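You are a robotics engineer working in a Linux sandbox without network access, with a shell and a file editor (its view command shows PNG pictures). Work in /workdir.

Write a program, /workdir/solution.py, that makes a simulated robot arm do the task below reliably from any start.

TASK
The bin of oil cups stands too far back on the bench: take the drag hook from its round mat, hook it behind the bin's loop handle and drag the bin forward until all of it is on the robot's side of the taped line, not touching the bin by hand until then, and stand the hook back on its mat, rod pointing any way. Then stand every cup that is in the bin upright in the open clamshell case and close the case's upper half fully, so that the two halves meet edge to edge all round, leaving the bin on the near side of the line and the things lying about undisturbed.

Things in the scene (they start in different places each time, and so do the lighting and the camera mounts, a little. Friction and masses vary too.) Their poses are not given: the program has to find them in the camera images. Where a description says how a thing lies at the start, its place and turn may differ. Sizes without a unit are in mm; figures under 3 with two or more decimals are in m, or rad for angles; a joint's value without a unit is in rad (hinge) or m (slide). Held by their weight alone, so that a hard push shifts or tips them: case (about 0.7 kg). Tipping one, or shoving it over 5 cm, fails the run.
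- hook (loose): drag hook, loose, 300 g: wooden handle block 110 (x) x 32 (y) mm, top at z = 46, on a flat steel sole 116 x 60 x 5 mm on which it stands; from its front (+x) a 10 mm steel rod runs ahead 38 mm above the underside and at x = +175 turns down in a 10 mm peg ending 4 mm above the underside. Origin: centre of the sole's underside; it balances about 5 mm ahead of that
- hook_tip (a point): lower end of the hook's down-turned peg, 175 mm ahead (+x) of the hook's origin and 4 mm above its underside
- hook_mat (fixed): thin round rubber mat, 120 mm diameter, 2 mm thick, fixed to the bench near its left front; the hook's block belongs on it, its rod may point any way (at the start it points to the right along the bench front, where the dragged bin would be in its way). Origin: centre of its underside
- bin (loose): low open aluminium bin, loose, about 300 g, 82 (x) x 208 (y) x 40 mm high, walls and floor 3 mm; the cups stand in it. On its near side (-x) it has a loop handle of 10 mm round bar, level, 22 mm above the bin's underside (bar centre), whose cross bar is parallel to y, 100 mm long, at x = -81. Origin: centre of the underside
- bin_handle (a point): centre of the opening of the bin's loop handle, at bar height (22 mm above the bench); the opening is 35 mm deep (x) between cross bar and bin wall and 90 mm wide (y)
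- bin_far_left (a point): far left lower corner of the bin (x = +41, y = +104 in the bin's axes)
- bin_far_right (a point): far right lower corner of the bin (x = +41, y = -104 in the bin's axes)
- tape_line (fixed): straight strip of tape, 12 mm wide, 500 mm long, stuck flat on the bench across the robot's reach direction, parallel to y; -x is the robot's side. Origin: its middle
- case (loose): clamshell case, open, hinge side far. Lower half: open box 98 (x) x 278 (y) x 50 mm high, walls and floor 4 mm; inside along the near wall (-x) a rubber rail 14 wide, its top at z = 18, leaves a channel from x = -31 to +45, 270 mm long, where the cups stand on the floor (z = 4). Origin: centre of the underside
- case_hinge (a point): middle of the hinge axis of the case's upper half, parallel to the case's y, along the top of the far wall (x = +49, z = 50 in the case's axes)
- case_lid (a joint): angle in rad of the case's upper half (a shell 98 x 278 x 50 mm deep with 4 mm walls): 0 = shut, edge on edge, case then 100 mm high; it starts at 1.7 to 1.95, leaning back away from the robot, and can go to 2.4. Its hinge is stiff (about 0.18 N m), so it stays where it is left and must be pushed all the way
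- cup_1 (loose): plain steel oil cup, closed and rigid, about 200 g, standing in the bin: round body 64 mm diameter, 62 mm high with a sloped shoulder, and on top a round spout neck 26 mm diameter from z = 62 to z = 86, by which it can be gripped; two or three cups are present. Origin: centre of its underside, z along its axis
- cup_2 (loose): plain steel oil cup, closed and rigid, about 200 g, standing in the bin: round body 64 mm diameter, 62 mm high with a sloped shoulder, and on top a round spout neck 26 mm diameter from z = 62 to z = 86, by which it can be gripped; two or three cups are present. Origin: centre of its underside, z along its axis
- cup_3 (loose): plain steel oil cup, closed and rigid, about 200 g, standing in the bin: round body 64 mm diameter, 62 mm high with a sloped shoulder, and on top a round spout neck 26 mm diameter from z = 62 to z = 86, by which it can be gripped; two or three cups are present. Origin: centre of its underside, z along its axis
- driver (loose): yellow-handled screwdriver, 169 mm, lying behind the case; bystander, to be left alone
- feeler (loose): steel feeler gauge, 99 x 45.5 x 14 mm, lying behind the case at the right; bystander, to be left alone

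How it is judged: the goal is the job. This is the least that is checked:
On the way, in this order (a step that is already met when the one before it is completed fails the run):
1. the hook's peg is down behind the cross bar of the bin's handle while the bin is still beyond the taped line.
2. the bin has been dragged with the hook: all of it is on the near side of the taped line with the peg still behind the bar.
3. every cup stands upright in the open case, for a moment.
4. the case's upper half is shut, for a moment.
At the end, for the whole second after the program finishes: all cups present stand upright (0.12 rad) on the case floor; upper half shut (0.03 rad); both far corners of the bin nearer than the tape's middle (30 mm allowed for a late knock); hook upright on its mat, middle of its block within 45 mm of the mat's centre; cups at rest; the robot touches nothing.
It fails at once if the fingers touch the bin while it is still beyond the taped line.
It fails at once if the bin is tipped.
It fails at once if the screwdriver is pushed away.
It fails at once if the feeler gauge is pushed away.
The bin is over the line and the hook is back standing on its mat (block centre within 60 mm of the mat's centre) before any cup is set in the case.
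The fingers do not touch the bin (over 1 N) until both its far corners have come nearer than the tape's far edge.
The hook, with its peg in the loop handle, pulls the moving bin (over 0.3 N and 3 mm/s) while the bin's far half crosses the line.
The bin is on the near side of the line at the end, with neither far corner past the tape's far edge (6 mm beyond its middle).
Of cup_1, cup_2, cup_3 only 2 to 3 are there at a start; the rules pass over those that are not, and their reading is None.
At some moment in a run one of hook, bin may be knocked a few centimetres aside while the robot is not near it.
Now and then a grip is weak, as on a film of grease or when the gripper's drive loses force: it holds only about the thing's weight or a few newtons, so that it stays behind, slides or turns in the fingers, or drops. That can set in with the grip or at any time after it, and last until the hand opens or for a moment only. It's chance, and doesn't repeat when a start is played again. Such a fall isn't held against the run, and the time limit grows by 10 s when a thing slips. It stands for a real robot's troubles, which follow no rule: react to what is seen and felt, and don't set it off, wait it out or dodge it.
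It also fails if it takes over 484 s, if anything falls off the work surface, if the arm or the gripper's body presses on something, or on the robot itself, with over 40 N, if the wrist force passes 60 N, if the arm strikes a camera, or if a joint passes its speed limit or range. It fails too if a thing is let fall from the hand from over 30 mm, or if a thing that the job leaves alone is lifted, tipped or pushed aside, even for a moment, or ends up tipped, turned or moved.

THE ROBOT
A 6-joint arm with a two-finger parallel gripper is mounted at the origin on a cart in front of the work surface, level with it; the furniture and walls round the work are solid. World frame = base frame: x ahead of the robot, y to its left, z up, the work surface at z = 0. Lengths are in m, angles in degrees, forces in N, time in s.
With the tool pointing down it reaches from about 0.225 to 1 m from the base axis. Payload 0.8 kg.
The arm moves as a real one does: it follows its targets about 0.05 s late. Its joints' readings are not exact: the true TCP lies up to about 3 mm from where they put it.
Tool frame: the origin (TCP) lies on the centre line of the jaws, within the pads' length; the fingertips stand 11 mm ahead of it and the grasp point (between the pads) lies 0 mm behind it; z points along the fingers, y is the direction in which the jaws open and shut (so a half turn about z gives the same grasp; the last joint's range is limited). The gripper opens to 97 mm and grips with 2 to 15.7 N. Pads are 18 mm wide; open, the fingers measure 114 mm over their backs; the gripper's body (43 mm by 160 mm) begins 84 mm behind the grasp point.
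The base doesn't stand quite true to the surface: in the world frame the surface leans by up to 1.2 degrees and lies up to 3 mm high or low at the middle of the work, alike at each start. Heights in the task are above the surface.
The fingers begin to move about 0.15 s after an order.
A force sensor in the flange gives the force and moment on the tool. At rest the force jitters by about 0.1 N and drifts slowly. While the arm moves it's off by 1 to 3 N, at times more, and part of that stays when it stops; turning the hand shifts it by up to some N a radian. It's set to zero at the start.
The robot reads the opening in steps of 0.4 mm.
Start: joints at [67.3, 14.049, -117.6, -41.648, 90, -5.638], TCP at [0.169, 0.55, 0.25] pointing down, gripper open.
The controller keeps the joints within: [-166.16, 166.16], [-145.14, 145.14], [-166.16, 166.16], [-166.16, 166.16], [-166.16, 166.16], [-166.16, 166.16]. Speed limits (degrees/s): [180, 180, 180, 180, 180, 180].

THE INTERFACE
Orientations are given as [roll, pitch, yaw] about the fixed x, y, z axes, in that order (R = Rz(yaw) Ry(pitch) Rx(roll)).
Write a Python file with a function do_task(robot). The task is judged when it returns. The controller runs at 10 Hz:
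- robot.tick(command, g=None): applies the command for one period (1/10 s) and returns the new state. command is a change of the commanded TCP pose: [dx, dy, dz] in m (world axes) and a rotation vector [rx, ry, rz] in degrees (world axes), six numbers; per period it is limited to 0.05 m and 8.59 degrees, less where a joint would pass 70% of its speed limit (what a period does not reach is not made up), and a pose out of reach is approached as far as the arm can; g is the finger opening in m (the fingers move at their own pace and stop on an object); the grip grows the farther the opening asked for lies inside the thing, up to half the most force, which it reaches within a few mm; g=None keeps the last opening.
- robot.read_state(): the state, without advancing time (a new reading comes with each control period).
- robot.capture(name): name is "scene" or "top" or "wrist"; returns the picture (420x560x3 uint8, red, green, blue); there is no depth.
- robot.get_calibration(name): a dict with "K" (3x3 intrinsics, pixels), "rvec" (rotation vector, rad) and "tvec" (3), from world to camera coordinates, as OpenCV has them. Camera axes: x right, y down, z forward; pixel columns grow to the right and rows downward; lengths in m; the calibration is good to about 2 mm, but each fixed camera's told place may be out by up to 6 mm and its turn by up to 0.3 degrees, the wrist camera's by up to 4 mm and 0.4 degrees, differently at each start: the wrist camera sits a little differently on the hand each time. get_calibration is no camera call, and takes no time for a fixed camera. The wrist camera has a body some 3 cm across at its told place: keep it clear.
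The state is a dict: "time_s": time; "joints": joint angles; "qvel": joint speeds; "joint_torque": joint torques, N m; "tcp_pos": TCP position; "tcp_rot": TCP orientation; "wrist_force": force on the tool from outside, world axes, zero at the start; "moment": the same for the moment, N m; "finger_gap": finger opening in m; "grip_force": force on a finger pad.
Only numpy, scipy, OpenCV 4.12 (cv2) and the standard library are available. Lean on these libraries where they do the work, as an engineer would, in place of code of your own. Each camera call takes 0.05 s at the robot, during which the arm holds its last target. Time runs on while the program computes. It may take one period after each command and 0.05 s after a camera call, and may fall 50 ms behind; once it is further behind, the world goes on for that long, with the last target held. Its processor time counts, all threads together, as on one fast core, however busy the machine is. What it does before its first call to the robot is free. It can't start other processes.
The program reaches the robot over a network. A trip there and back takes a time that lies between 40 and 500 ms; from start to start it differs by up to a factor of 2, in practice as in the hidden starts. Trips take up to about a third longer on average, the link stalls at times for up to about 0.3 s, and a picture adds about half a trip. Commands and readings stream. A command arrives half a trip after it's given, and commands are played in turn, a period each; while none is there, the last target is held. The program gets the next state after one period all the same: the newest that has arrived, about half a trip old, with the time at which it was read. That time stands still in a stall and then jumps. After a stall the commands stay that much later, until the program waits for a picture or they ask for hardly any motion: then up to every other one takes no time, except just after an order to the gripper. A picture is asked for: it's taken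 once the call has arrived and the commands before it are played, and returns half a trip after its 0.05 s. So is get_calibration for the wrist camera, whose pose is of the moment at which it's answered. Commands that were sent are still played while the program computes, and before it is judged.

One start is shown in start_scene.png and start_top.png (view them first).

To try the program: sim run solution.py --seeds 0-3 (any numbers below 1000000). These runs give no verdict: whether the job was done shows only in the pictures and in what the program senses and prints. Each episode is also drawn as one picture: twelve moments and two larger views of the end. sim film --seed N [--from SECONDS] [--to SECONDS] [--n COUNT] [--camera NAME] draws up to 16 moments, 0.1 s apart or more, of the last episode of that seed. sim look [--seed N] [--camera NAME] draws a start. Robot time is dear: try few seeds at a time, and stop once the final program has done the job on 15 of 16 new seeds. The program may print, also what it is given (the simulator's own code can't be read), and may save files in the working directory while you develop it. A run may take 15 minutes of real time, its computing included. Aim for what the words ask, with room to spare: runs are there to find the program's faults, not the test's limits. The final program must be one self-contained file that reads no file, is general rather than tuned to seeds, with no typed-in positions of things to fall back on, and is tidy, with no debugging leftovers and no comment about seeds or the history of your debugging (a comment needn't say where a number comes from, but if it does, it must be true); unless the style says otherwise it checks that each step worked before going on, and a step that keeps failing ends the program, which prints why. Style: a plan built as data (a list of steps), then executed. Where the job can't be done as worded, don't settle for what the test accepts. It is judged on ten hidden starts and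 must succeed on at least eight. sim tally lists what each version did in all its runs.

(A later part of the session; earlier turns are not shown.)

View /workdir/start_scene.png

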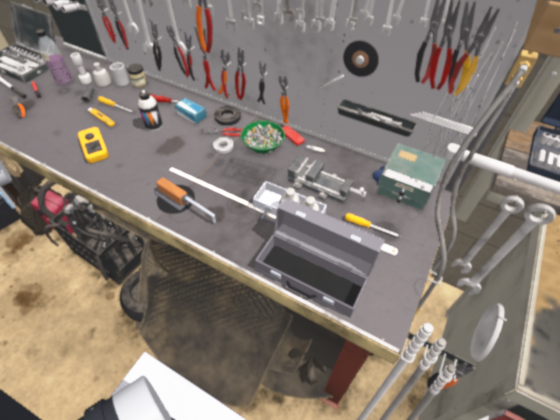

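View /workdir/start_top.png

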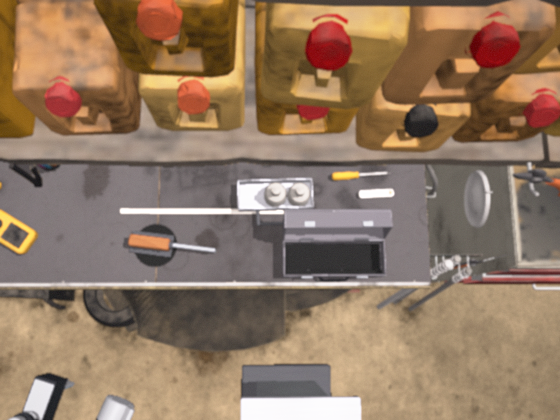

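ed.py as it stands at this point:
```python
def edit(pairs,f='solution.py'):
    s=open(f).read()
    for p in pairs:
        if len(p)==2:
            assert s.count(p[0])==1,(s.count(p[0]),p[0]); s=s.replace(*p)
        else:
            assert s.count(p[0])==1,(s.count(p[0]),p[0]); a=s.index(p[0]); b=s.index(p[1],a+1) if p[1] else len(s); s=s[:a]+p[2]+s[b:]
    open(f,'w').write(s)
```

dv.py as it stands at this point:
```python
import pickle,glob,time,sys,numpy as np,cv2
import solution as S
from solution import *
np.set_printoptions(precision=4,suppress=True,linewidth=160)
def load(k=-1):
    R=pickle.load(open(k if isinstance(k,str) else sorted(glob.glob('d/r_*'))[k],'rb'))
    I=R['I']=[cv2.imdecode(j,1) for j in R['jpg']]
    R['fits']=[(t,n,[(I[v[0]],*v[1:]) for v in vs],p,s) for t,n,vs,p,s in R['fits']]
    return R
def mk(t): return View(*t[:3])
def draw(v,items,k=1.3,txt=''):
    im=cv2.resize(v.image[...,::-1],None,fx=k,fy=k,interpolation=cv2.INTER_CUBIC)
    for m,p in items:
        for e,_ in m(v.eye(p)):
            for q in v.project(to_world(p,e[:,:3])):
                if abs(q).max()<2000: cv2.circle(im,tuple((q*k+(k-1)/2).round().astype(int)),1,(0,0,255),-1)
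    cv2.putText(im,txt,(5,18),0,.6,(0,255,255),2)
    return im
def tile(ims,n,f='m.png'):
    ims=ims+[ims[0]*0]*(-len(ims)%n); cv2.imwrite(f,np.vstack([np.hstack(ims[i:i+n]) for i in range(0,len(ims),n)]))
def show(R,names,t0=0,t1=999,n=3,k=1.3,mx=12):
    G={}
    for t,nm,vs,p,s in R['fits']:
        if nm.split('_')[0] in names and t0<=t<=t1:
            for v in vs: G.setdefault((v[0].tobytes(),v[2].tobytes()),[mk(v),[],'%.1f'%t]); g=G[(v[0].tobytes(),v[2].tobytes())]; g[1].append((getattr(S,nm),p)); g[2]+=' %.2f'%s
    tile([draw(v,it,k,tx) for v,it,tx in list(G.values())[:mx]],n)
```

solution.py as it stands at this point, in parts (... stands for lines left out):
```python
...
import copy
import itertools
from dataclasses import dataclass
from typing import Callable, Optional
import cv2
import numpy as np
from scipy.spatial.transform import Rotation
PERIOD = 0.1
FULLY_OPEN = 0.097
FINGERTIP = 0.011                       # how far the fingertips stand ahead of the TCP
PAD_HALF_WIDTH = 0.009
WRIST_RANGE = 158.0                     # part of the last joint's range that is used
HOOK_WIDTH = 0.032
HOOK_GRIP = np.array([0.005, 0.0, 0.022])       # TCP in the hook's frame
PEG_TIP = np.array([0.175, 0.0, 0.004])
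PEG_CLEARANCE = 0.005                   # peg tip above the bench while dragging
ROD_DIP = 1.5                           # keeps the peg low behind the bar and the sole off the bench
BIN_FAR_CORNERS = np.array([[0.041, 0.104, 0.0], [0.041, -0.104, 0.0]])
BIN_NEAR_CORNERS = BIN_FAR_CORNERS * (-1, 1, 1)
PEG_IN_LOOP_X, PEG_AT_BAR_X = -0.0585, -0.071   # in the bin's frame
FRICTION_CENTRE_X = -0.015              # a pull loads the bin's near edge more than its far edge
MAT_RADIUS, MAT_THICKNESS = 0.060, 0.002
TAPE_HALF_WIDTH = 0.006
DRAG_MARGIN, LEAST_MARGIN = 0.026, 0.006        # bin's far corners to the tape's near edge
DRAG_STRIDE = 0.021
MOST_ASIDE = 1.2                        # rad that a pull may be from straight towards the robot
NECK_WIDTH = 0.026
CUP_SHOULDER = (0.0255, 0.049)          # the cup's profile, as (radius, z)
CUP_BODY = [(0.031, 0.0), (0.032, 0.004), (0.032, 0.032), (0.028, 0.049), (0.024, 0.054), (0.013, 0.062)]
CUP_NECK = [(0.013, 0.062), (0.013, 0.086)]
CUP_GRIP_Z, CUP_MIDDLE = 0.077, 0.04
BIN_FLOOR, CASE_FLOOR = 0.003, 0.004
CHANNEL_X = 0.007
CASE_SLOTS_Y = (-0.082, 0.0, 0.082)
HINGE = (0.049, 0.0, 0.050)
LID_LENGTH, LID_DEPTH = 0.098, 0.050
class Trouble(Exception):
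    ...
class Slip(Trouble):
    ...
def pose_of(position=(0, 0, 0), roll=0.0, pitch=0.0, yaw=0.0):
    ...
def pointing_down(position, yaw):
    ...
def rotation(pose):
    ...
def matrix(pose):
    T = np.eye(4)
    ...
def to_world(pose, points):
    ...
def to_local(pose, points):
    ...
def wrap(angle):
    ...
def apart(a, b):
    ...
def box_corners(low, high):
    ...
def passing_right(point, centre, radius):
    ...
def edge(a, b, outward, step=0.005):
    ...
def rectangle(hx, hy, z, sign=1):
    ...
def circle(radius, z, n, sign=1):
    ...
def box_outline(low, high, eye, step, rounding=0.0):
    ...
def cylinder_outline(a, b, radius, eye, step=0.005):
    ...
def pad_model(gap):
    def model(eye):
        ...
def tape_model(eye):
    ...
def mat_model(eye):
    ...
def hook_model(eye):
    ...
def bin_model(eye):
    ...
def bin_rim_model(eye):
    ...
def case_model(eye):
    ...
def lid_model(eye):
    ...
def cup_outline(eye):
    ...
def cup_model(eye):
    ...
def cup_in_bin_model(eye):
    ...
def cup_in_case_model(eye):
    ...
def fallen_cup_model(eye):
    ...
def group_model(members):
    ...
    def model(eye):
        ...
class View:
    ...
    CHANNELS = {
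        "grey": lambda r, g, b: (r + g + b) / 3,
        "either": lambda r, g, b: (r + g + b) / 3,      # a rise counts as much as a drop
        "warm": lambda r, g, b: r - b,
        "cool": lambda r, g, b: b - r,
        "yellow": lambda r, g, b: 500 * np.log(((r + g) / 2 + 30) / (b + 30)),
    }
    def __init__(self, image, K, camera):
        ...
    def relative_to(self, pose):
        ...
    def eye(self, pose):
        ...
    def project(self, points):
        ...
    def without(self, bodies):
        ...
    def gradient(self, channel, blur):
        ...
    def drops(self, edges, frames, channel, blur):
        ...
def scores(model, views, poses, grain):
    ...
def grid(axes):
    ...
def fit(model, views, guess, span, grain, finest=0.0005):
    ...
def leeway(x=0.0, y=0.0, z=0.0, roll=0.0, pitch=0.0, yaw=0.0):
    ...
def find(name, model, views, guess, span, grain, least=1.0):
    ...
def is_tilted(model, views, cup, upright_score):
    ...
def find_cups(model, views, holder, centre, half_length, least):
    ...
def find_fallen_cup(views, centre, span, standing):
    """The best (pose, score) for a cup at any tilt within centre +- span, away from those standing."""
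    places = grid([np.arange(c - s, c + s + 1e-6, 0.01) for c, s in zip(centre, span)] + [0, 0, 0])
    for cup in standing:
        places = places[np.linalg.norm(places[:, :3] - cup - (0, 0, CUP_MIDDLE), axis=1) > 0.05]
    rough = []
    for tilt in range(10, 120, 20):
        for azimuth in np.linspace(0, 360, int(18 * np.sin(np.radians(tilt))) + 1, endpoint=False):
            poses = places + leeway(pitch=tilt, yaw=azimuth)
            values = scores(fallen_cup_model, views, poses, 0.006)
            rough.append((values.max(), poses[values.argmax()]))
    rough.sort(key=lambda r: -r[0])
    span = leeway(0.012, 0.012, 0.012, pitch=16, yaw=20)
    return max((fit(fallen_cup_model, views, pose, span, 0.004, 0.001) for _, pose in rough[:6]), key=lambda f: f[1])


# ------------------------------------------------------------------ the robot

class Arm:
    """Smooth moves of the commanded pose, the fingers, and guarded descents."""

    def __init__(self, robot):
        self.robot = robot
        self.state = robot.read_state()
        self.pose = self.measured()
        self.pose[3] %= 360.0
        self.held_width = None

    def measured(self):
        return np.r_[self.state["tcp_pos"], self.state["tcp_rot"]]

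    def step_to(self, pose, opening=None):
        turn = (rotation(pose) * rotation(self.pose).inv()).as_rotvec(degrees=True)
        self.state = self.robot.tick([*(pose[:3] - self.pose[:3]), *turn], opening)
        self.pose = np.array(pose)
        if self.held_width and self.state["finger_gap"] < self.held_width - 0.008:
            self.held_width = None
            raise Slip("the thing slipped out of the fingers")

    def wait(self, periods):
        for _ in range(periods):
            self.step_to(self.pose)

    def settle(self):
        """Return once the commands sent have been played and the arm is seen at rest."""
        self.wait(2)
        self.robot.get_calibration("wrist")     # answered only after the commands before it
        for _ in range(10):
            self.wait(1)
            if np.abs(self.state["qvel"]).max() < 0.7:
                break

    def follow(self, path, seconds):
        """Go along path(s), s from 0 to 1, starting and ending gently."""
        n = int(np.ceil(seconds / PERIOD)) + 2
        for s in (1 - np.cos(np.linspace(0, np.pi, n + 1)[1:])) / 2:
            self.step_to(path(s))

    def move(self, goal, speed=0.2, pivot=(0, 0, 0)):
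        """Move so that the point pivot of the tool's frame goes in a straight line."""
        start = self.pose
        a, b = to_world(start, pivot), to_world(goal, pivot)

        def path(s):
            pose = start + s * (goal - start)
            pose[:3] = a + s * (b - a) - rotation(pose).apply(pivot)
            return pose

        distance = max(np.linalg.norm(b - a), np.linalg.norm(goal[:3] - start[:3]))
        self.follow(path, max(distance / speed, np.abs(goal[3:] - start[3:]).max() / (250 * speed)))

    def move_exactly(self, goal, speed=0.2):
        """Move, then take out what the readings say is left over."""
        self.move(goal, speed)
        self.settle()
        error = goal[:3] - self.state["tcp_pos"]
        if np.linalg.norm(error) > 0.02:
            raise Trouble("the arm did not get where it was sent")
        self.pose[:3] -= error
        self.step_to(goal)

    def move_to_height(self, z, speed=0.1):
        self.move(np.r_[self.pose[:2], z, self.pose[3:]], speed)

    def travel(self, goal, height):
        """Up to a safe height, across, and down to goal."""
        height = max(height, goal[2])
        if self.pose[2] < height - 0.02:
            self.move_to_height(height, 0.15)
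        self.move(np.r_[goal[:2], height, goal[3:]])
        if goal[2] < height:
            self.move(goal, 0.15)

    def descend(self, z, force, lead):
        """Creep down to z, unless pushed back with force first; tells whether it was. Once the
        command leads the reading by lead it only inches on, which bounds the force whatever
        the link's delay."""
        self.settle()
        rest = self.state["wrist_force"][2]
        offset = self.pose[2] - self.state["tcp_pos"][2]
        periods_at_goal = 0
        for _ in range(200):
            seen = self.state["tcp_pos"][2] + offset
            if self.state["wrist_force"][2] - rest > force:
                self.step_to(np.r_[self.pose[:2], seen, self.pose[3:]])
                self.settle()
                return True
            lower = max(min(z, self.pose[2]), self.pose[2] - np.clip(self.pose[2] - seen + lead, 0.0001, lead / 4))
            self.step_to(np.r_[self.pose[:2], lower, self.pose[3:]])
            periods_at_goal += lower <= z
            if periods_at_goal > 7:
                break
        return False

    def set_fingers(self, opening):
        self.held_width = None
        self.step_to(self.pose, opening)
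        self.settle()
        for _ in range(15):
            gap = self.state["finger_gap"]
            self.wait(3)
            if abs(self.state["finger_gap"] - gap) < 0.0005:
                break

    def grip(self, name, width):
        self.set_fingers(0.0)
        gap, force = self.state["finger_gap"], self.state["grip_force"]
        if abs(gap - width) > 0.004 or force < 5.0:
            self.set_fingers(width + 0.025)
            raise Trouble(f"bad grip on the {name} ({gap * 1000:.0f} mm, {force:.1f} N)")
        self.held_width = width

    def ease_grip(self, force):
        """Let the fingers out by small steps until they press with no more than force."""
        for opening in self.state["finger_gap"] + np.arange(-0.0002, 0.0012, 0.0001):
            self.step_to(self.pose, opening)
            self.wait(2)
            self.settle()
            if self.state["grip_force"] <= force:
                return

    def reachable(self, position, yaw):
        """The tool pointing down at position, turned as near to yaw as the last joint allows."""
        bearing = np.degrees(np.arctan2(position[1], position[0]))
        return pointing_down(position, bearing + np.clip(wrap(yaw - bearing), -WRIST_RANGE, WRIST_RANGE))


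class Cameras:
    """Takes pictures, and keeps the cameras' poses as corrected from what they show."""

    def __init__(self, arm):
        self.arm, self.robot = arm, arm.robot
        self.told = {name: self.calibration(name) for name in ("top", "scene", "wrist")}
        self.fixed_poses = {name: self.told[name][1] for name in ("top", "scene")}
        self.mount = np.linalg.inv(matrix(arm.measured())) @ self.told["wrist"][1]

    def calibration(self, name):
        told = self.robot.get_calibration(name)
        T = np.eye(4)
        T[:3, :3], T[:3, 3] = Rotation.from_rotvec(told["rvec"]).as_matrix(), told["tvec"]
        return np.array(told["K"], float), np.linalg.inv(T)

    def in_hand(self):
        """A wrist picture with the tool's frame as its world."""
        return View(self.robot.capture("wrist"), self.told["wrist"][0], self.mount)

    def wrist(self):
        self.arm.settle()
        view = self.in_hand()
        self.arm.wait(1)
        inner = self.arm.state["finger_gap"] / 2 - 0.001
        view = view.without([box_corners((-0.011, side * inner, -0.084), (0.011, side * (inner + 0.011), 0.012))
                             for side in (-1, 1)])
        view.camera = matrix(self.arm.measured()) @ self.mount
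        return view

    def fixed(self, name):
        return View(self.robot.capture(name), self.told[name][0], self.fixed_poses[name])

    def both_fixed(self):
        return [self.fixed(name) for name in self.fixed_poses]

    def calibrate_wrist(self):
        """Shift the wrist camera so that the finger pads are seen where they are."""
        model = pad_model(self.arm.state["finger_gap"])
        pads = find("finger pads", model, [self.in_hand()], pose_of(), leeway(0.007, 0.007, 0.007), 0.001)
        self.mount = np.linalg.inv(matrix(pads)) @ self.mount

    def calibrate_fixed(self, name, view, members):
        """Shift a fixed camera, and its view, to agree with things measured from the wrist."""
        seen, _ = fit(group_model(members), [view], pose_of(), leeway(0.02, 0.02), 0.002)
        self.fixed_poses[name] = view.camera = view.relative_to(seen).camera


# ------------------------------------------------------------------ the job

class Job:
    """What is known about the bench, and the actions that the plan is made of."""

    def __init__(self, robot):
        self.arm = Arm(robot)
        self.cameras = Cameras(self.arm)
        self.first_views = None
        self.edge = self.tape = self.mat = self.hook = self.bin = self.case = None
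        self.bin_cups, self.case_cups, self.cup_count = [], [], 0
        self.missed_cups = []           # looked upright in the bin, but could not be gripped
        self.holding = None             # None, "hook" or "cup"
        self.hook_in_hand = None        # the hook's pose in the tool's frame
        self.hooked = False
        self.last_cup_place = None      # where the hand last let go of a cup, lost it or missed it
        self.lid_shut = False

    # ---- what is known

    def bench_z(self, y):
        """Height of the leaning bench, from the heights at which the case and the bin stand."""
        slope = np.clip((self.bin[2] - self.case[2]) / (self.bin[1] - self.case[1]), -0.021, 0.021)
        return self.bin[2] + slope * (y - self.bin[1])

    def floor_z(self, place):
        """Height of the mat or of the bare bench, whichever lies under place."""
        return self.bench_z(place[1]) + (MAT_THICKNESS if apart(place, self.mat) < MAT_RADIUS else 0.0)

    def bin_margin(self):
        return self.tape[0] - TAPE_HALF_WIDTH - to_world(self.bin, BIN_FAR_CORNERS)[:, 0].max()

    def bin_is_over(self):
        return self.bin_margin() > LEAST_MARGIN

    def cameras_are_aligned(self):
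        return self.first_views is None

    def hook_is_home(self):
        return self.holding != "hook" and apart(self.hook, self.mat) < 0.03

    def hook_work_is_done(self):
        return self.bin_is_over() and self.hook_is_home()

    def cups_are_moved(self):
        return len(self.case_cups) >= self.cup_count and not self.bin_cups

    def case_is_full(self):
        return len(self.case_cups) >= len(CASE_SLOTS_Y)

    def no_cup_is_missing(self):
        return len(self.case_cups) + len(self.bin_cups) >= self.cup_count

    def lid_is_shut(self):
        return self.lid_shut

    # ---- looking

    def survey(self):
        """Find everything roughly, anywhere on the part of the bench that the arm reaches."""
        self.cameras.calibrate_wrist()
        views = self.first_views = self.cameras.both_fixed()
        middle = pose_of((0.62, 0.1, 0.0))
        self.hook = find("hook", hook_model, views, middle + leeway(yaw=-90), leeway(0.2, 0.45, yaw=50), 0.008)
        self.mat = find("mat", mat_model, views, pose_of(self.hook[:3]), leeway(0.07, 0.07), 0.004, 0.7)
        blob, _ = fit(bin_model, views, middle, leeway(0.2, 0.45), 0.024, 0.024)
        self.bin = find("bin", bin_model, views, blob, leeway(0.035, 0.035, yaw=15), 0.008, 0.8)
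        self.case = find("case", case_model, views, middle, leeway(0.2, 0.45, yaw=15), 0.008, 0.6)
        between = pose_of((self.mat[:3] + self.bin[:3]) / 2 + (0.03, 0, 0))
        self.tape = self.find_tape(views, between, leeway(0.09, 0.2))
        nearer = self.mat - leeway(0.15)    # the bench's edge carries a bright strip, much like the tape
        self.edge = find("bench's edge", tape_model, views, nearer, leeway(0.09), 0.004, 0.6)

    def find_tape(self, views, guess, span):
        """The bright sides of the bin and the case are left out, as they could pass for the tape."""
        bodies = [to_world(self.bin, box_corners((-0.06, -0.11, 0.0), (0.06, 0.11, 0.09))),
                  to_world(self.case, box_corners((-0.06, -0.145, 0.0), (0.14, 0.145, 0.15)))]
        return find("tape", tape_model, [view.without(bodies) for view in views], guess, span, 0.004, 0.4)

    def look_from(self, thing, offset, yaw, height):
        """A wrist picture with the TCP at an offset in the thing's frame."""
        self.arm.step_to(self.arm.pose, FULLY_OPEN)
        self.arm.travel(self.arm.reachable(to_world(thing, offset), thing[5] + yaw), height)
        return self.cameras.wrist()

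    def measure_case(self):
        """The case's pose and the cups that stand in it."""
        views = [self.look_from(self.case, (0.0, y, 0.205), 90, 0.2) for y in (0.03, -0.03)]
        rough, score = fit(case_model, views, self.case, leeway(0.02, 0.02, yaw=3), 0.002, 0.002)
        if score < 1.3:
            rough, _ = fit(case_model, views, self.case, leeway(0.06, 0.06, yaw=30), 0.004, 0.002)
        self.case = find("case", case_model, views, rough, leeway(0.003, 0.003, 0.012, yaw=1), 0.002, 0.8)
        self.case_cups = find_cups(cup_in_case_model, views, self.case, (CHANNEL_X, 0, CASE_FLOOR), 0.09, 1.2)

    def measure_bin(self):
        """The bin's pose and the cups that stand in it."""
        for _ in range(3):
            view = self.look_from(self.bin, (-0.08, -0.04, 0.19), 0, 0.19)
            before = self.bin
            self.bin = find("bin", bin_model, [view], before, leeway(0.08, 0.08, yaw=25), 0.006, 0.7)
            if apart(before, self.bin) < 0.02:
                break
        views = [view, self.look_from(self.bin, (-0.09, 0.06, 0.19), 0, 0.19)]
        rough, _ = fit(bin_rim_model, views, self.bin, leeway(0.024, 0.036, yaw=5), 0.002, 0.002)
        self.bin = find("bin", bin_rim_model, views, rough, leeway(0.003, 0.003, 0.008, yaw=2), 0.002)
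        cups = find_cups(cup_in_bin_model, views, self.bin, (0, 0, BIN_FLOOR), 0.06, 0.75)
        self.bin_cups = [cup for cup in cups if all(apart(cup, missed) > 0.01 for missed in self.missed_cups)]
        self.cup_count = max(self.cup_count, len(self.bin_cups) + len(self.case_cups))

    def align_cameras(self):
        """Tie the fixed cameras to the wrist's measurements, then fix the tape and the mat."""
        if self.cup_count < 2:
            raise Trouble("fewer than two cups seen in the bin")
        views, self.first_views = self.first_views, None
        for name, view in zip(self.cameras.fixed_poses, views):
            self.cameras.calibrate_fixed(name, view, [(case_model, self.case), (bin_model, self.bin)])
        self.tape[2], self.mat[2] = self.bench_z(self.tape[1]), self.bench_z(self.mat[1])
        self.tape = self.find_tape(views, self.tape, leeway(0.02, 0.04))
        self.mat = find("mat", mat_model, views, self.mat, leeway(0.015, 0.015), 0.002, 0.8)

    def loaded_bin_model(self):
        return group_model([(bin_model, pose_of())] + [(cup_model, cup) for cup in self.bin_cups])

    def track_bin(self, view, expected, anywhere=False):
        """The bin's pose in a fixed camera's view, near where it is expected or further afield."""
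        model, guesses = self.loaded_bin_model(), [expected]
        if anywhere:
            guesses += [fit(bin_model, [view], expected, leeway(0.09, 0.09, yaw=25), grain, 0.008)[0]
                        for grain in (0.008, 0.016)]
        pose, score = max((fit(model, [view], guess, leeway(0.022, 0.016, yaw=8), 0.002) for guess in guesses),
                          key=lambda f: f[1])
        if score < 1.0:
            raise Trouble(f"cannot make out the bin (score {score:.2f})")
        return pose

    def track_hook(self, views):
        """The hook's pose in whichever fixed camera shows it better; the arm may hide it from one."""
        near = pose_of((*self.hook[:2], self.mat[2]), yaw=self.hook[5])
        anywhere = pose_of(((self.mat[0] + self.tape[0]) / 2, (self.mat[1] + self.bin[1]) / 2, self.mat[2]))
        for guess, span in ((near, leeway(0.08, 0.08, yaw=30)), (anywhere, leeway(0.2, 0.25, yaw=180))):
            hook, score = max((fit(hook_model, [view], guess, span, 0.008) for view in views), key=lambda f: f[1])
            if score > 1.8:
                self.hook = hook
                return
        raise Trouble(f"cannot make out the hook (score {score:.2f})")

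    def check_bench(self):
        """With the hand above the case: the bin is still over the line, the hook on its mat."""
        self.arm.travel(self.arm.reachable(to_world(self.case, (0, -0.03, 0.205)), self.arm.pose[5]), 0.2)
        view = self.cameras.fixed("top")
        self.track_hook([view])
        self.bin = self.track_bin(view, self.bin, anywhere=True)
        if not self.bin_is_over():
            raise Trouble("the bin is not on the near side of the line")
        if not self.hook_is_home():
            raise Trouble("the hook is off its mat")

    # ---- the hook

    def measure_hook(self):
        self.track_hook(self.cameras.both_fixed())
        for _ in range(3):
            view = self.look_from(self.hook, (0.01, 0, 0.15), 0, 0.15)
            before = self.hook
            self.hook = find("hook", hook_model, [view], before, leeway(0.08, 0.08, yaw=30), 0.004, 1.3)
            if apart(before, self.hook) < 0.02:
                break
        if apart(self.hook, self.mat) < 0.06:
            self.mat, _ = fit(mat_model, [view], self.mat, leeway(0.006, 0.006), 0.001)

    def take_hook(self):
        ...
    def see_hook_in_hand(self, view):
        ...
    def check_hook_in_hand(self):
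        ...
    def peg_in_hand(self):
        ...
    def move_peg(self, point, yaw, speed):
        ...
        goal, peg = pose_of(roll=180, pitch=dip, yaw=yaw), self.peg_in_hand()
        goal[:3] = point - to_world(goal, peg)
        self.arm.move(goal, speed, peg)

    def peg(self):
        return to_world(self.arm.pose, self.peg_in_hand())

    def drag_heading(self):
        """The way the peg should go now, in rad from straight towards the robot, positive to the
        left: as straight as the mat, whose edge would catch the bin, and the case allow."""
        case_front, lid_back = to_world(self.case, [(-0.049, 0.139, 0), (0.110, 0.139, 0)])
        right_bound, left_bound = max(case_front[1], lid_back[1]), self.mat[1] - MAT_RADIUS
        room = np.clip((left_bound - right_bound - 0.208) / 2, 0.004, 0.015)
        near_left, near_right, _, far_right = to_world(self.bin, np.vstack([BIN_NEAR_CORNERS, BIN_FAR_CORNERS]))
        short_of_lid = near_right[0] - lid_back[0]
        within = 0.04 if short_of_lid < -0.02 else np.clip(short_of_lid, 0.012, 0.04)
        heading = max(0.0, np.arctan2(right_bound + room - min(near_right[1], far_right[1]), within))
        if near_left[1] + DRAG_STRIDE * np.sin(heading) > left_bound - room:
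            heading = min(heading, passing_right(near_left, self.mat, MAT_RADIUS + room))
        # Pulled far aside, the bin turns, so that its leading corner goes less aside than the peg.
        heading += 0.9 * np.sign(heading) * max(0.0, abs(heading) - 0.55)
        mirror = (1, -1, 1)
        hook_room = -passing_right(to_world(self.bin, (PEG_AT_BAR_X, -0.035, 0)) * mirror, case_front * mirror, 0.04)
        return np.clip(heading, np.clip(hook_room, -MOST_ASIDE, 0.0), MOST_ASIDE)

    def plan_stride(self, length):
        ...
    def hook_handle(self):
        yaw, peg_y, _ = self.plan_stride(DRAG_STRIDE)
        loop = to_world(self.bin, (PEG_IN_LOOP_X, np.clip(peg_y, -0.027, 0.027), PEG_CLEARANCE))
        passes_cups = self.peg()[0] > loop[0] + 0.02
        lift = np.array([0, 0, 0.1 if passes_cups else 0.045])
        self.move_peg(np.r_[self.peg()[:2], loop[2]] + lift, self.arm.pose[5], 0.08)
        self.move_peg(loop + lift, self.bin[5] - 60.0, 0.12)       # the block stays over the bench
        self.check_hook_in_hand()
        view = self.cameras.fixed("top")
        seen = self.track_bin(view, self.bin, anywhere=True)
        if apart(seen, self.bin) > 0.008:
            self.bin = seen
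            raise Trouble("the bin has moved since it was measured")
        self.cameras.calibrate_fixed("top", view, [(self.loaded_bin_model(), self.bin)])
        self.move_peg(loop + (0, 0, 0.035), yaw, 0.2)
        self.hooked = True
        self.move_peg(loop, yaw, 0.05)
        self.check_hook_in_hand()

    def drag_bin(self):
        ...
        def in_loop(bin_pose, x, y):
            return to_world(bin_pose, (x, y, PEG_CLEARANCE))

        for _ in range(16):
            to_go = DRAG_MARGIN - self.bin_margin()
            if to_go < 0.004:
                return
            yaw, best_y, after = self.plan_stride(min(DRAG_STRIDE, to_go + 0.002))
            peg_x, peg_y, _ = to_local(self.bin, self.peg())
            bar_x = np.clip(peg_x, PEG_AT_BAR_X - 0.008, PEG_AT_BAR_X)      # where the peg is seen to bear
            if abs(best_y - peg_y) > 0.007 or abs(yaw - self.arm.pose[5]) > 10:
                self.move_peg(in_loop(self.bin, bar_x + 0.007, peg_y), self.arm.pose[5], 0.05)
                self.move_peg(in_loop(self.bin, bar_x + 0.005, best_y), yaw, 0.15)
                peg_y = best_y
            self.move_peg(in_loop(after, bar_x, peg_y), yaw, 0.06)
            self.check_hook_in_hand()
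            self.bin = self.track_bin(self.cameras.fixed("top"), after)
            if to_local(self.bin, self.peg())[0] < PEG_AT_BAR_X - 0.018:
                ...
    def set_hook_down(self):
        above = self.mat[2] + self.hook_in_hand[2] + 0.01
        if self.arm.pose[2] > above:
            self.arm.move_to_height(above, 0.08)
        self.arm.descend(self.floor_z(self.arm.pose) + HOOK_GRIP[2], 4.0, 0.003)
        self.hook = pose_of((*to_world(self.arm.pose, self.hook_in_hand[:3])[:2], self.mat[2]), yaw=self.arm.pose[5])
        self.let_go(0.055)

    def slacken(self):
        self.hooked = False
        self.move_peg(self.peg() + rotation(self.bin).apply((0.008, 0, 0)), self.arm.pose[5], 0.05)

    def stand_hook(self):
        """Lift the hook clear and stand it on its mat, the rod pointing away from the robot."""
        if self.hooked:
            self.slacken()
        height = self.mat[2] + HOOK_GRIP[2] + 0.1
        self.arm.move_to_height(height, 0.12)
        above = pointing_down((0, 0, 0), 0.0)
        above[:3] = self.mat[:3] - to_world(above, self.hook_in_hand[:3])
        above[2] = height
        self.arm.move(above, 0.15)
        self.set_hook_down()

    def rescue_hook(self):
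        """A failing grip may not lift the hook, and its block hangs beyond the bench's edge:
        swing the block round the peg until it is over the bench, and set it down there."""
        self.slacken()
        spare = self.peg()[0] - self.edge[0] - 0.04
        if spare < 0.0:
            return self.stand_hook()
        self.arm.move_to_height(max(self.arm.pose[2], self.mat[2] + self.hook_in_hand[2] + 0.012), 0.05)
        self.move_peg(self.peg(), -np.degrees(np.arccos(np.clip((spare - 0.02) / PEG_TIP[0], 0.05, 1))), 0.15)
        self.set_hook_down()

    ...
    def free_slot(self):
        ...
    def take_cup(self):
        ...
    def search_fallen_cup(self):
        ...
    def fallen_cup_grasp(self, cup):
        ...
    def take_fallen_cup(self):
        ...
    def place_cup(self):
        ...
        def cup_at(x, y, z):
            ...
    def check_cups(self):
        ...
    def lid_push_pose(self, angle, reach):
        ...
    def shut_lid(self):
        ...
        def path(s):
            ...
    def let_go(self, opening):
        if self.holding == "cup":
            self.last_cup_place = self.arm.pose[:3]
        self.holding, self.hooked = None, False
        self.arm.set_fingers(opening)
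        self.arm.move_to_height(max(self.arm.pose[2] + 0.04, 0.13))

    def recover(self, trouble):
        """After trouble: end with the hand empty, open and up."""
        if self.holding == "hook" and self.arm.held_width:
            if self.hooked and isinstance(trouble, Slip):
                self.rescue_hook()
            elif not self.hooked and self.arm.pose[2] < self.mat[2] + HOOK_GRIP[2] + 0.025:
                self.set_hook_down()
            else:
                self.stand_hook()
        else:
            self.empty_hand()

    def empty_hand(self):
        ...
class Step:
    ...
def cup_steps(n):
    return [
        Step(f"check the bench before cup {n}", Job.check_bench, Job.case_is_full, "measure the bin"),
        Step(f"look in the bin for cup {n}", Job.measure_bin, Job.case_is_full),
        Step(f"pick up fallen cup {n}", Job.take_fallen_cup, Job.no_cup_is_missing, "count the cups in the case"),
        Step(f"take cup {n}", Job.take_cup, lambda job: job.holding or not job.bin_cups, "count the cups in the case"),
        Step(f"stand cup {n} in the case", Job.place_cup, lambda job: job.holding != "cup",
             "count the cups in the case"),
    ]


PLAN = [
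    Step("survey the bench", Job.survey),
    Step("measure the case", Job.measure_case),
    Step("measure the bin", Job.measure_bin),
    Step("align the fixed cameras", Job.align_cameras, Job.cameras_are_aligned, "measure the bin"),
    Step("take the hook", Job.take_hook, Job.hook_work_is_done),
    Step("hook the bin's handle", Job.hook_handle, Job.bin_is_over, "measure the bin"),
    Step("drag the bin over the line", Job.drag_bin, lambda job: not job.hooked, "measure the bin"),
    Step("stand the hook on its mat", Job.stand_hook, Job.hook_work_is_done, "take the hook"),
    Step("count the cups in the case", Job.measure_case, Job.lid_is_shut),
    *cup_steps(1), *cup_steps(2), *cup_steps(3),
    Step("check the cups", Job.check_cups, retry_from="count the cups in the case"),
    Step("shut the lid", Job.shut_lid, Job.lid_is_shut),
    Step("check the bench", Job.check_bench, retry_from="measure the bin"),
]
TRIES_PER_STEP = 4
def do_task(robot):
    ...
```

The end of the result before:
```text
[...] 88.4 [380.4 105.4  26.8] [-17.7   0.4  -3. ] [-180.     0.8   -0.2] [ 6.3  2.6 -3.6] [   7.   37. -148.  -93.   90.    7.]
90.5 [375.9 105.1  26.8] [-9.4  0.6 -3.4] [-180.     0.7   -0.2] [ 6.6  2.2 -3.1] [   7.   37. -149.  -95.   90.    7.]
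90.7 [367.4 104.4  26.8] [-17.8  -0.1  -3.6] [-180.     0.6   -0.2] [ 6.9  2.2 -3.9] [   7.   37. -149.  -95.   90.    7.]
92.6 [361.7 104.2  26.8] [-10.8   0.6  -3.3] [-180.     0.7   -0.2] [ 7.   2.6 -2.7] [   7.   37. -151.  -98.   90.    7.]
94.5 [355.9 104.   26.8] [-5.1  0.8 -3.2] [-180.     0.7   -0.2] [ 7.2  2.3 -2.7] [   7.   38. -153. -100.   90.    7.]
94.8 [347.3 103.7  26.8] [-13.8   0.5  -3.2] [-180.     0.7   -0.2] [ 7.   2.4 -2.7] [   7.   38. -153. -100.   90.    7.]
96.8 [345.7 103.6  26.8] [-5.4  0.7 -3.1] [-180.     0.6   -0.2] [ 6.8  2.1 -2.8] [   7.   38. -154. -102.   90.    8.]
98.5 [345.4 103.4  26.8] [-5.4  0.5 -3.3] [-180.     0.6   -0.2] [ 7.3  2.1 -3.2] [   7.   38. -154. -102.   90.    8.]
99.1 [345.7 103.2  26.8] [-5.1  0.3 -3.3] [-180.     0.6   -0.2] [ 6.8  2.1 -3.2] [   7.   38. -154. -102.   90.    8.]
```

```bash
cd /workdir && python3 - <<'E'
from ed import edit
edit([
('    def track_hook(self, views):','    # ---- the hook','''    def clear_view(self):
        """Take the arm above the case, where it hides neither the bin nor the hook."""
        self.arm.travel(self.arm.reachable(to_world(self.case, (0, -0.03, 0.205)), self.arm.pose[5]), 0.2)

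    def track_hook(self):
        """The hook's pose in whichever fixed camera shows it better: near where it was, or anywhere."""
        near = pose_of((*self.hook[:2], self.mat[2]), yaw=self.hook[5]), leeway(0.08, 0.08, yaw=30)
        middle = ((self.mat[0] + self.tape[0]) / 2, (self.mat[1] + self.bin[1]) / 2, self.mat[2])
        anywhere = pose_of(middle), leeway(0.2, 0.25, yaw=180)
        for guess, span in (near, anywhere):
            fits = [fit(hook_model, [view], guess, span, 0.008) for view in self.cameras.both_fixed()]
            hook, score = max(fits, key=lambda f: f[1])
            if score > 1.8:
                self.hook = hook
                return
            self.clear_view()
        raise Trouble(f"cannot make out the hook (score {score:.2f})")

    def check_bench(self):
        """The bin is still over the line, the hook on its mat."""
        self.clear_view()
        self.track_hook()
        self.bin = self.track_bin(self.cameras.fixed("top"), self.bin, anywhere=True)
        if not self.bin_is_over():
            raise Trouble("the bin is not on the near side of the line")
        if not self.hook_is_home():
            raise Trouble("the hook is off its mat")

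'''),
('self.track_hook(self.cameras.both_fixed())','self.track_hook()'),
('''    def drag_heading(self):''','''    def peg_in_loop(self):
        """Where the peg is in the bin's frame, by the readings: under load the arm gives way by some mm."""
        self.arm.wait(1)
        return to_local(self.bin, to_world(self.arm.measured(), self.peg_in_hand()))

    def drag_heading(self):'''),
('# where the peg is seen to bear','# keeps up the lead that the load takes'),
('in_loop(self.bin, bar_x + 0.007, peg_y)','in_loop(self.bin, PEG_AT_BAR_X + 0.007, peg_y)'),
('in_loop(self.bin, bar_x + 0.005, best_y)','in_loop(self.bin, PEG_AT_BAR_X + 0.005, best_y)'),
('if to_local(self.bin, self.peg())[0] < PEG_AT_BAR_X - 0.018:','if self.peg_in_loop()[0] < PEG_AT_BAR_X - 0.015:'),
('''        self.hook = pose_of((*to_world(self.arm.pose, self.hook_in_hand[:3])[:2], self.mat[2]), yaw=self.arm.pose[5])
''',''),
('''        if self.holding == "cup":
            self.last_cup_place''','''        if self.holding == "hook":
            self.hook = pose_of(self.arm.pose[:3], yaw=self.arm.pose[5])
        elif self.holding == "cup":
            self.last_cup_place'''),
('    def slacken(self):','        height = self.mat[2] + HOOK_GRIP[2] + 0.1\n','''    def slacken(self):
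        """Bring the peg clear of the handle's bars."""
        x, y, _ = self.peg_in_loop()
        clear = to_world(self.bin, (x + 0.011, np.clip(y, -0.03, 0.03), 0))
        self.move_peg(np.r_[clear[:2], self.peg()[2]], self.arm.pose[5], 0.04)
        self.arm.wait(2)

    def unhook(self):
        self.slacken()
        self.arm.move_to_height(self.arm.pose[2] + 0.04, 0.06)
        self.check_hook_in_hand()
        self.hooked = False

    def stand_hook(self):
        """Carry the hook over the cups and stand it on its mat, the rod pointing away from the robot."""
'''),
('''        self.slacken()
        spare =''','''        spare ='''),
('''            if self.hooked and isinstance(trouble, Slip):
''','''            if self.hooked:
                self.slacken()
            if self.hooked and isinstance(trouble, Slip):
'''),
('''    Step("stand the hook on its mat", Job.stand_hook, Job.hook_work_is_done, "take the hook"),
''','''    Step("lift the peg out of the handle", Job.unhook, lambda job: not job.hooked, "measure the bin"),
    Step("stand the hook on its mat", Job.stand_hook, Job.hook_work_is_done, "measure the bin"),
'''),
('''    Step("take the hook", Job.take_hook, Job.hook_work_is_done),
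''','''    Step("check the bench for the hook", Job.track_hook, lambda job: not job.bin_is_over()),
    Step("take the hook", Job.take_hook, Job.hook_work_is_done),
'''),
('"check the bench for the hook"','"see whether the hook is on its mat"'),
])
E
grep -n "PEG_AT_BAR_X - 0.008" solution.py | awk '{print length}'; cat solution.py harness.txt > dbg.py; sim run dbg.py --seeds 60,50,53,65,78,88,36,63 > a.txt 2>&1;  grep -E "^seed.*ran|peaks|trouble|Giv|Done|END|pkl|Trace|Error|fallen cup" a.txt; grep -A1 "lift the peg" a.txt
```

```text
119
seed 60: ran (208.62 s, 6.62 s of it while the program computed)
  peaks (forces smoothed over 0.04 s; joint_speed as a share of its limit): {'wrist_N': 16.2, 'joint_speed': 0.55}
    Done: bin over the line, hook on its mat, cups in the shut case.
    END margin 0.026 hook-mat 0.004 bin [ 0.5815  0.1567 -0.0005 -0.5492] case [ 0.5765 -0.103  -0.0055  6.6469] cups [array([0.007 , 0.0005]), array([ 0.007 , -0.0815]), array([0.007, 0.082])]
    d/r_1799223195419.pkl
seed 50: ran (201.35 s, 5.72 s of it while the program computed)
  peaks (forces smoothed over 0.04 s; joint_speed as a share of its limit): {'wrist_N': 20.09, 'joint_speed': 0.51}
    Done: bin over the line, hook on its mat, cups in the shut case.
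    END margin 0.026 hook-mat 0.004 bin [ 0.572   0.2181  0.0005 -5.9579] case [ 0.5325 -0.0515 -0.005   6.2776] cups [array([ 0.006 , -0.0015]), array([ 0.007 , -0.0825])]
    d/r_1799223177294.pkl
seed 53: ran (197.31 s, 6.23 s of it while the program computed)
  peaks (forces smoothed over 0.04 s; joint_speed as a share of its limit): {'wrist_N': 14.95, 'joint_speed': 0.53}
    Done: bin over the line, hook on its mat, cups in the shut case.
    END margin 0.028 hook-mat 0.002 bin [ 0.5751  0.1661  0.     -1.9387] case [ 0.607  -0.1925 -0.0065  5.9083] cups [array([ 0.0065, -0.0815]), array([0.006 , 0.0825]), array([ 0.006, -0.001])]
    d/r_1799223184172.pkl
seed 65: ran (192.6 s, 5.13 s of it while the program computed)
  peaks (forces smoothed over 0.04 s; joint_speed as a share of its limit): {'wrist_N': 14.87, 'joint_speed': 0.53}
    Done: bin over the line, hook on its mat, cups in the shut case.
    END margin 0.027 hook-mat 0.004 bin [ 0.5821  0.1724  0.0005 -0.447 ] case [ 0.5605 -0.139  -0.006  -3.6927] cups [array([0.006 , 0.0015]), array([ 0.0085, -0.0805])]
    d/r_1799223175080.pkl
seed 78: ran (196.3 s, 7.01 s of it while the program computed)
  peaks (forces smoothed over 0.04 s; joint_speed as a share of its limit): {'wrist_N': 15.43, 'joint_speed': 0.52}
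    Done: bin over the line, hook on its mat, cups in the shut case.
    END margin 0.025 hook-mat 0.004 bin [ 0.582   0.099  -0.0015 -0.1472] case [ 0.57   -0.21   -0.008   4.8005] cups [array([ 0.006 , -0.0015]), array([ 0.0065, -0.083 ]), array([0.006 , 0.0825])]
    d/r_1799223307980.pkl
seed 88: ran (206.3 s, 5.57 s of it while the program computed)
  peaks (forces smoothed over 0.04 s; joint_speed as a share of its limit): {'wrist_N': 15.52, 'joint_speed': 0.53}
    Done: bin over the line, hook on its mat, cups in the shut case.
    END margin 0.030 hook-mat 0.004 bin [ 0.5677  0.1815 -0.001   2.1499] case [ 0.616  -0.1415 -0.006   1.8464] cups [array([ 0.0075, -0.0825]), array([ 0.007 , -0.0015])]
    d/r_1799223310404.pkl
seed 36: ran (231.25 s, 6.93 s of it while the program computed)
  peaks (forces smoothed over 0.04 s; joint_speed as a share of its limit): {'wrist_N': 15.49, 'joint_speed': 0.52}
    Done: bin over the line, hook on its mat, cups in the shut case.
    END margin 0.028 hook-mat 0.027 bin [0.5784 0.153  0.     1.3422] case [ 0.611  -0.1335 -0.007  -1.2925] cups [array([0.006 , 0.0005]), array([ 0.007 , -0.0815]), array([0.006, 0.084])]
    d/r_1799223352786.pkl
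seed 63: ran (194.97 s, 7.08 s of it while the program computed)
  peaks (forces smoothed over 0.04 s; joint_speed as a share of its limit): {'wrist_N': 16.68, 'joint_speed': 0.52}
    Done: bin over the line, hook on its mat, cups in the shut case.
    END margin 0.029 hook-mat 0.003 bin [ 0.5722  0.157   0.     -1.3686] case [ 0.5735 -0.1285 -0.006   0.1846] cups [array([0.007 , 0.0005]), array([ 0.0065, -0.081 ]), array([0.0065, 0.0825])]
    d/r_1799223327566.pkl
      55.1 s  lift the peg out of the handle
            hook_model [ -0.0035   0.       0.0275 180.       0.      -0.3244] 2.04 (0.0s)
--
      62.6 s  lift the peg out of the handle
            hook_model [ -0.0055   0.       0.028  180.       0.      -0.6487] 1.88 (0.1s)
--
      49.9 s  lift the peg out of the handle
            hook_model [ -0.006    0.       0.0275 180.       0.      -0.    ] 1.99 (0.0s)
--
      55.2 s  lift the peg out of the handle
            hook_model [ -0.0065   0.       0.0295 180.       0.      -0.1622] 2.04 (0.0s)
--
      44.9 s  lift the peg out of the handle
            hook_model [ -0.004    0.       0.025  180.       0.      -0.3244] 2.13 (0.0s)
--
      68.4 s  lift the peg out of the handle
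            hook_model [ -0.004    0.       0.027  180.       0.      -0.3243] 1.65 (0.0s)
--
      67.3 s  lift the peg out of the handle
            hook_model [ -0.005    0.       0.0275 180.       0.      -0.1622] 2.13 (0.0s)
--
      49.5 s  lift the peg out of the handle
            hook_model [ -0.0055   0.       0.0275 180.       0.      -0.3243] 2.12 (0.0s)
```

```bash
cd /workdir && cat > t21.py <<'E'
from dv import *
from multiprocessing import Pool
def one(fn):
    try:
        R=load(fn);F=R['fits']
        V=[mk(v) for v in [f for f in F if f[1]=='case_model'][0][2]]
        k=[i for i,f in enumerate(F) if f[1]=='bin_rim_model'][1]; b=F[k][3]; c=[f for f in F[:k] if f[1]=='case_model'][-1][3]
    except Exception as e: return None
    o=[];bad=False
    for v in V:
        r=[fit(group_model(m),[v],pose_of(),leeway(.02,.02),.002) for m in ([(case_model,c),(bin_model,b)],[(case_model,c)],[(bin_model,b)])]
        o.append(' '.join('(%.0f,%.0f %.1f)'%(p[0]*1e3,p[1]*1e3,s) for p,s in r)); bad|=max(apart(r[0][0],r[1][0]),apart(r[0][0],r[2][0]))>.004
    return fn[-10:-4]+' '+'  |  '.join(o)+(' <<<' if bad else '')
with Pool(4) as P:
    for o in P.map(one,sorted(glob.glob('d/r_*'))[8:]):
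        if o: print(o)
E
python3 t21.py
```

```text
486972 (0,2 2.1) (-0,2 1.9) (0,1 2.7)  |  (0,-2 1.5) (1,-2 1.5) (-0,-5 1.4)
497932 (-10,-1 1.8) (-11,-1 1.7) (-9,-2 2.4)  |  (-8,-2 1.6) (-8,-1 1.5) (-9,-4 2.0)
516329 (2,-0 1.7) (2,-2 1.6) (4,2 2.6)  |  (-2,-2 1.6) (-2,-2 1.4) (-3,-1 2.0)
523686 (-3,1 2.0) (-4,2 1.9) (-2,-0 2.7)  |  (1,0 1.8) (0,0 1.8) (2,0 1.8)
645145 (-1,2 2.0) (-2,3 1.9) (0,1 2.3)  |  (-2,-4 1.6) (-2,-4 1.6) (0,-6 2.2)
664028 (-8,0 1.7) (-8,0 1.5) (-7,2 2.4)  |  (0,2 1.7) (0,2 1.5) (-0,2 2.2)
667220 (-4,-8 2.0) (-5,-8 1.9) (-4,-7 2.5)  |  (0,2 1.9) (-0,2 1.9) (0,2 2.2)
689674 (-3,3 2.0) (-4,3 2.0) (-18,3 2.3)  |  (-2,4 1.7) (-1,4 1.5) (-2,4 2.2) <<<
967102 (-1,-8 2.1) (-1,-9 1.9) (-0,-8 2.6)  |  (-1,-2 1.9) (-0,-2 1.9) (-2,-3 2.2)
968282 (4,0 2.0) (2,0 1.9) (6,1 2.6)  |  (-6,5 1.9) (-6,5 1.9) (-5,5 2.1)
980873 (-8,-2 1.9) (-8,-2 1.7) (-7,-2 2.6)  |  (-4,-2 1.6) (-4,-2 1.5) (-6,-2 1.9)
019228 (-6,6 2.0) (-6,7 2.0) (-5,4 2.2)  |  (1,-1 1.7) (1,-0 1.7) (0,-2 1.9)
144644 (-8,-2 1.9) (-8,-2 1.7) (-7,-2 2.5)  |  (-4,-2 1.6) (-4,-2 1.5) (-5,-2 1.9)
260145 (-1,-9 2.1) (-1,-9 1.9) (0,-8 2.6)  |  (-0,-2 1.9) (-0,-2 1.9) (-2,-3 2.1)
269675 (-6,6 2.0) (-6,7 2.0) (-5,4 2.3)  |  (0,-1 1.7) (0,-1 1.7) (0,-2 1.9)
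301854 (4,0 2.0) (2,0 1.9) (6,0 2.6)  |  (-5,5 1.9) (-6,5 1.9) (-5,4 2.1)
605619 (4,1 2.0) (3,1 1.9) (6,0 2.6)  |  (-5,5 1.9) (-5,5 1.9) (-5,4 2.1)
686931 (-3,-2 2.2) (-4,-2 2.0) (-2,-2 2.7)  |  (2,-2 1.8) (2,-2 1.8) (0,2 2.2)
740110 (-1,-8 2.1) (-1,-8 1.9) (-0,-8 2.6)  |  (-0,-0 1.7) (0,0 1.9) (-2,-3 2.2)
750578 (-3,4 2.0) (-4,4 2.0) (-18,3 2.3)  |  (-2,4 1.7) (-1,4 1.5) (-2,4 2.2) <<<
859031 (-4,-8 1.6) (-5,-8 1.4) (-3,-8 2.5)  |  (-0,-7 1.5) (-1,-7 1.4) (1,-8 1.8)
914538 (4,4 1.8) (3,3 2.0) (6,13 2.2)  |  (3,-2 1.6) (3,0 1.7) (6,-5 1.6) <<<
926404 (-3,-6 1.8) (-4,-6 1.7) (-2,-4 2.2)  |  (-10,-2 1.5) (-9,-1 1.5) (-12,-4 2.0)
176118 (-4,-8 1.6) (-4,-8 1.4) (-4,-8 2.5)  |  (-0,-7 1.5) (-1,-7 1.4) (1,-8 1.8)
251451 (4,3 2.0) (3,3 2.0) (6,2 2.2)  |  (4,0 1.5) (3,0 1.7) (6,16 1.5) <<<
364273 (-3,-6 1.8) (-3,-6 1.8) (-3,-4 2.2)  |  (-10,-2 1.5) (-8,-1 1.5) (-12,-4 2.0)
565591 (-4,-8 1.6) (-4,-8 1.4) (-4,-8 2.5)  |  (-0,-7 1.5) (-1,-7 1.4) (1,-8 1.8)
582911 (-8,-4 1.6) (-7,-3 1.3) (-8,-5 2.4)  |  (-8,-10 1.3) (-8,-8 1.2) (-8,-12 2.1)
655388 (-2,-2 1.7) (-3,-2 1.8) (0,-6 2.5)  |  (-3,2 1.9) (-4,2 2.0) (-2,-2 1.9)
665364 (-7,5 2.0) (-6,5 2.0) (-20,8 2.0)  |  (-6,-1 1.9) (-5,-1 2.2) (-8,-2 2.1) <<<
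694536 (-8,4 1.9) (-9,4 1.7) (-7,2 2.6)  |  (-6,7 1.8) (-6,7 1.9) (-7,3 1.9)
786640 (2,-6 2.0) (2,-6 2.0) (2,-4 1.9)  |  (-2,2 2.0) (-2,2 2.1) (-4,1 2.1)
852075 (-5,0 1.9) (-4,0 1.7) (-6,-0 2.6)  |  (6,-8 1.6) (6,-8 1.4) (5,-7 2.2)
855449 (-2,3 1.9) (-2,3 1.7) (-2,6 2.7)  |  (-8,1 1.5) (-7,1 1.4) (-8,0 2.1)
657557 (8,2 1.6) (8,2 1.4) (10,2 2.2)  |  (0,0 1.4) (0,0 1.3) (-0,-0 1.9)
680354 (-6,2 1.5) (-7,2 1.3) (-19,0 2.2)  |  (3,-2 1.4) (3,-2 1.3) (2,-5 1.9) <<<
732271 (-8,4 1.9) (-9,4 1.7) (-7,2 2.6)  |  (-6,7 1.8) (-5,7 1.9) (-7,3 1.9)
745936 (5,-8 1.7) (6,-10 1.6) (-8,-5 2.3)  |  (-0,-8 1.5) (0,-8 1.6) (-3,-7 1.6) <<<
850523 (0,-6 1.8) (1,-5 1.5) (0,-7 2.7)  |  (-2,-4 1.5) (-2,-3 1.4) (-1,-5 1.9)
870398 (4,-2 2.2) (4,-2 2.1) (4,-3 2.4)  |  (-3,-3 1.8) (-2,-2 1.9) (-5,-6 2.0)
907182 (-2,-10 1.9) (-2,-9 1.9) (-2,-12 2.3)  |  (1,-7 1.6) (2,-6 1.7) (0,-10 2.0)
914290 (-10,-9 2.0) (-10,-8 1.9) (-9,-10 2.5)  |  (5,5 1.8) (4,5 1.8) (6,6 1.9)
175080 (-2,-2 2.2) (-2,-3 2.1) (-1,0 2.8)  |  (-4,0 1.6) (-3,-0 1.6) (-6,-13 1.5) <<<
177294 (-9,-5 1.9) (-10,-4 1.9) (-20,-6 2.4)  |  (-2,2 1.6) (-2,2 1.7) (-4,2 1.7) <<<
184172 (-2,-7 2.1) (-0,-7 2.0) (-3,-6 2.7)  |  (0,4 1.8) (2,4 1.9) (-2,4 2.1)
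195419 (4,-3 2.2) (4,-3 2.1) (4,-3 2.4)  |  (-4,-4 1.9) (-2,-4 1.9) (-5,-6 2.0)
307980 (8,-5 2.1) (7,-5 2.0) (8,-4 2.3)  |  (-7,-8 1.8) (-6,-8 1.7) (-8,-8 2.1)
310404 (6,6 2.0) (5,6 2.0) (8,5 2.6)  |  (5,2 1.8) (5,2 1.8) (5,0 2.1)
327566 (-9,-12 2.0) (-8,-12 1.9) (-10,-10 2.4)  |  (2,-3 1.7) (3,-3 1.6) (2,-4 2.0)
352786 (-7,-7 1.7) (-6,-8 1.7) (-7,-6 2.2)  |  (0,-2 1.6) (0,-2 1.6) (0,0 1.7)
```

```bash
cd /workdir && python3 - <<'E'
from ed import edit
edit([
('''    def calibrate_fixed(self, name, view, members):
        """Shift a fixed camera, and its view, to agree with things measured from the wrist."""
        seen, _ = fit(group_model(members), [view], pose_of(), leeway(0.02, 0.02), 0.002)
''','''    def calibrate_fixed(self, name, view, model, pose):
        """Shift a fixed camera, and its view, to agree with a pose measured from the wrist."""
        seen, _ = fit(group_model([(model, pose)]), [view], pose_of(), leeway(0.02, 0.02), 0.002)
'''),
('view, [(case_model, self.case), (bin_model, self.bin)])','view, case_model, self.case)'),
('view, [(self.loaded_bin_model(), self.bin)])','view, self.loaded_bin_model(), self.bin)'),
('''"""Tie the fixed cameras to the wrist's measurements, then fix the tape and the mat."""''','''"""Tie the fixed cameras to the case as measured from the wrist, then fix the tape and the mat."""'''),
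('apart(self.hook, self.mat) < 0.03\n','apart(self.hook, self.mat) < 0.02\n'),
])
E
cat > redrag.txt <<'E'

_C=Job.check_bench; _k=[0]
def _c(self):
    if len(self.case_cups)==1 and not _k[0]: _k[0]=1; self.tape[0]-=0.025; print('INJECT tape')
    _C(self)
PLAN[:]=[Step(s.name,_c if s.action is _C else s.action,s.skip_if,s.retry_from) for s in PLAN]
E
cat solution.py harness.txt redrag.txt > dbg.py; sim run dbg.py --seeds 31 > a.txt 2>&1 & cat solution.py harness.txt drop.txt > dbg2.py; sim run dbg2.py --seeds 5,32,33 > o.txt 2>&1; wait;  grep -hE "^seed.*ran|peaks|trouble|Giv|Done|END|pkl|Trace|Error|fallen cup|INJECT|eased" a.txt o.txt
```

```text
seed 31: ran (293.37 s, 9.5 s of it while the program computed)
  peaks (forces smoothed over 0.04 s; joint_speed as a share of its limit): {'wrist_N': 13.21, 'joint_speed': 0.54}
      90.1 s    trouble: the thing slipped out of the fingers
    INJECT tape
     140.8 s    trouble: the bin is not on the near side of the line
    Done: bin over the line, hook on its mat, cups in the shut case.
    END margin 0.027 hook-mat 0.003 bin [ 0.5453  0.1446 -0.001   2.9916] case [ 0.549  -0.164  -0.0065 -0.5539] cups [array([ 0.007, -0.081]), array([0.0085, 0.001 ]), array([0.0075, 0.0825])]
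    d/r_1799223602600.pkl
seed 5: ran (392.1 s, 26.23 s of it while the program computed)
  peaks (forces smoothed over 0.04 s; joint_speed as a share of its limit): {'wrist_N': 43.39, 'joint_speed': 0.51}
    INJECT drop at [0.002 0.18  0.154] [ 0.0068 -0.0955  0.148 ]
     105.5 s    trouble: the thing slipped out of the fingers
     133.0 s    trouble: bad grip on the cup (0 mm, 0.0 N)
     153.4 s  pick up fallen cup 1
     194.1 s    trouble: bad grip on the fallen cup (45 mm, 16.8 N)
     217.7 s  pick up fallen cup 1
     258.8 s    trouble: bad grip on the fallen cup (45 mm, 16.6 N)
     282.2 s  pick up fallen cup 1
     322.8 s    trouble: bad grip on the fallen cup (46 mm, 17.3 N)
     346.0 s  pick up fallen cup 1
     387.6 s    trouble: bad grip on the fallen cup (46 mm, 16.2 N)
    Giving up: 'pick up fallen cup 1' keeps failing: bad grip on the fallen cup (46 mm, 16.2 N)
    END margin 0.028 hook-mat 0.004 bin [ 0.5707  0.1262 -0.001   3.8043] case [ 0.5705 -0.1485 -0.0065 -3.1388] cups []
    d/r_1799223708932.pkl
seed 32: ran (202.19 s, 5.95 s of it while the program computed)
  peaks (forces smoothed over 0.04 s; joint_speed as a share of its limit): {'wrist_N': 14.07, 'joint_speed': 0.52}
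    INJECT drop at [0.0026 0.1287 0.153 ] [-0.014  -0.1633  0.148 ]
     102.1 s    trouble: the thing slipped out of the fingers
    Done: bin over the line, hook on its mat, cups in the shut case.
    END margin 0.027 hook-mat 0.003 bin [ 0.5793  0.1726 -0.0015  4.5567] case [ 0.569  -0.1185 -0.006  -2.5849] cups [array([ 0.0065, -0.083 ]), array([0.0105, 0.0815])]
    d/r_1799223541731.pkl
seed 33: ran (254.57 s, 8.35 s of it while the program computed)
  peaks (forces smoothed over 0.04 s; joint_speed as a share of its limit): {'wrist_N': 21.64, 'joint_speed': 0.51}
      76.1 s    trouble: the hook is off its mat
    INJECT drop at [0.0028 0.1145 0.1535] [-0.0448 -0.1538  0.148 ]
     141.9 s    trouble: the thing slipped out of the fingers
    Done: bin over the line, hook on its mat, cups in the shut case.
    END margin 0.029 hook-mat 0.003 bin [ 0.5778  0.2111  0.     -0.3721] case [ 0.523  -0.056  -0.0055 -3.6927] cups [array([ 0.0065, -0.0005]), array([ 0.005 , -0.0825]), array([0.0015, 0.085 ])]
    d/r_1799223589185.pkl
```

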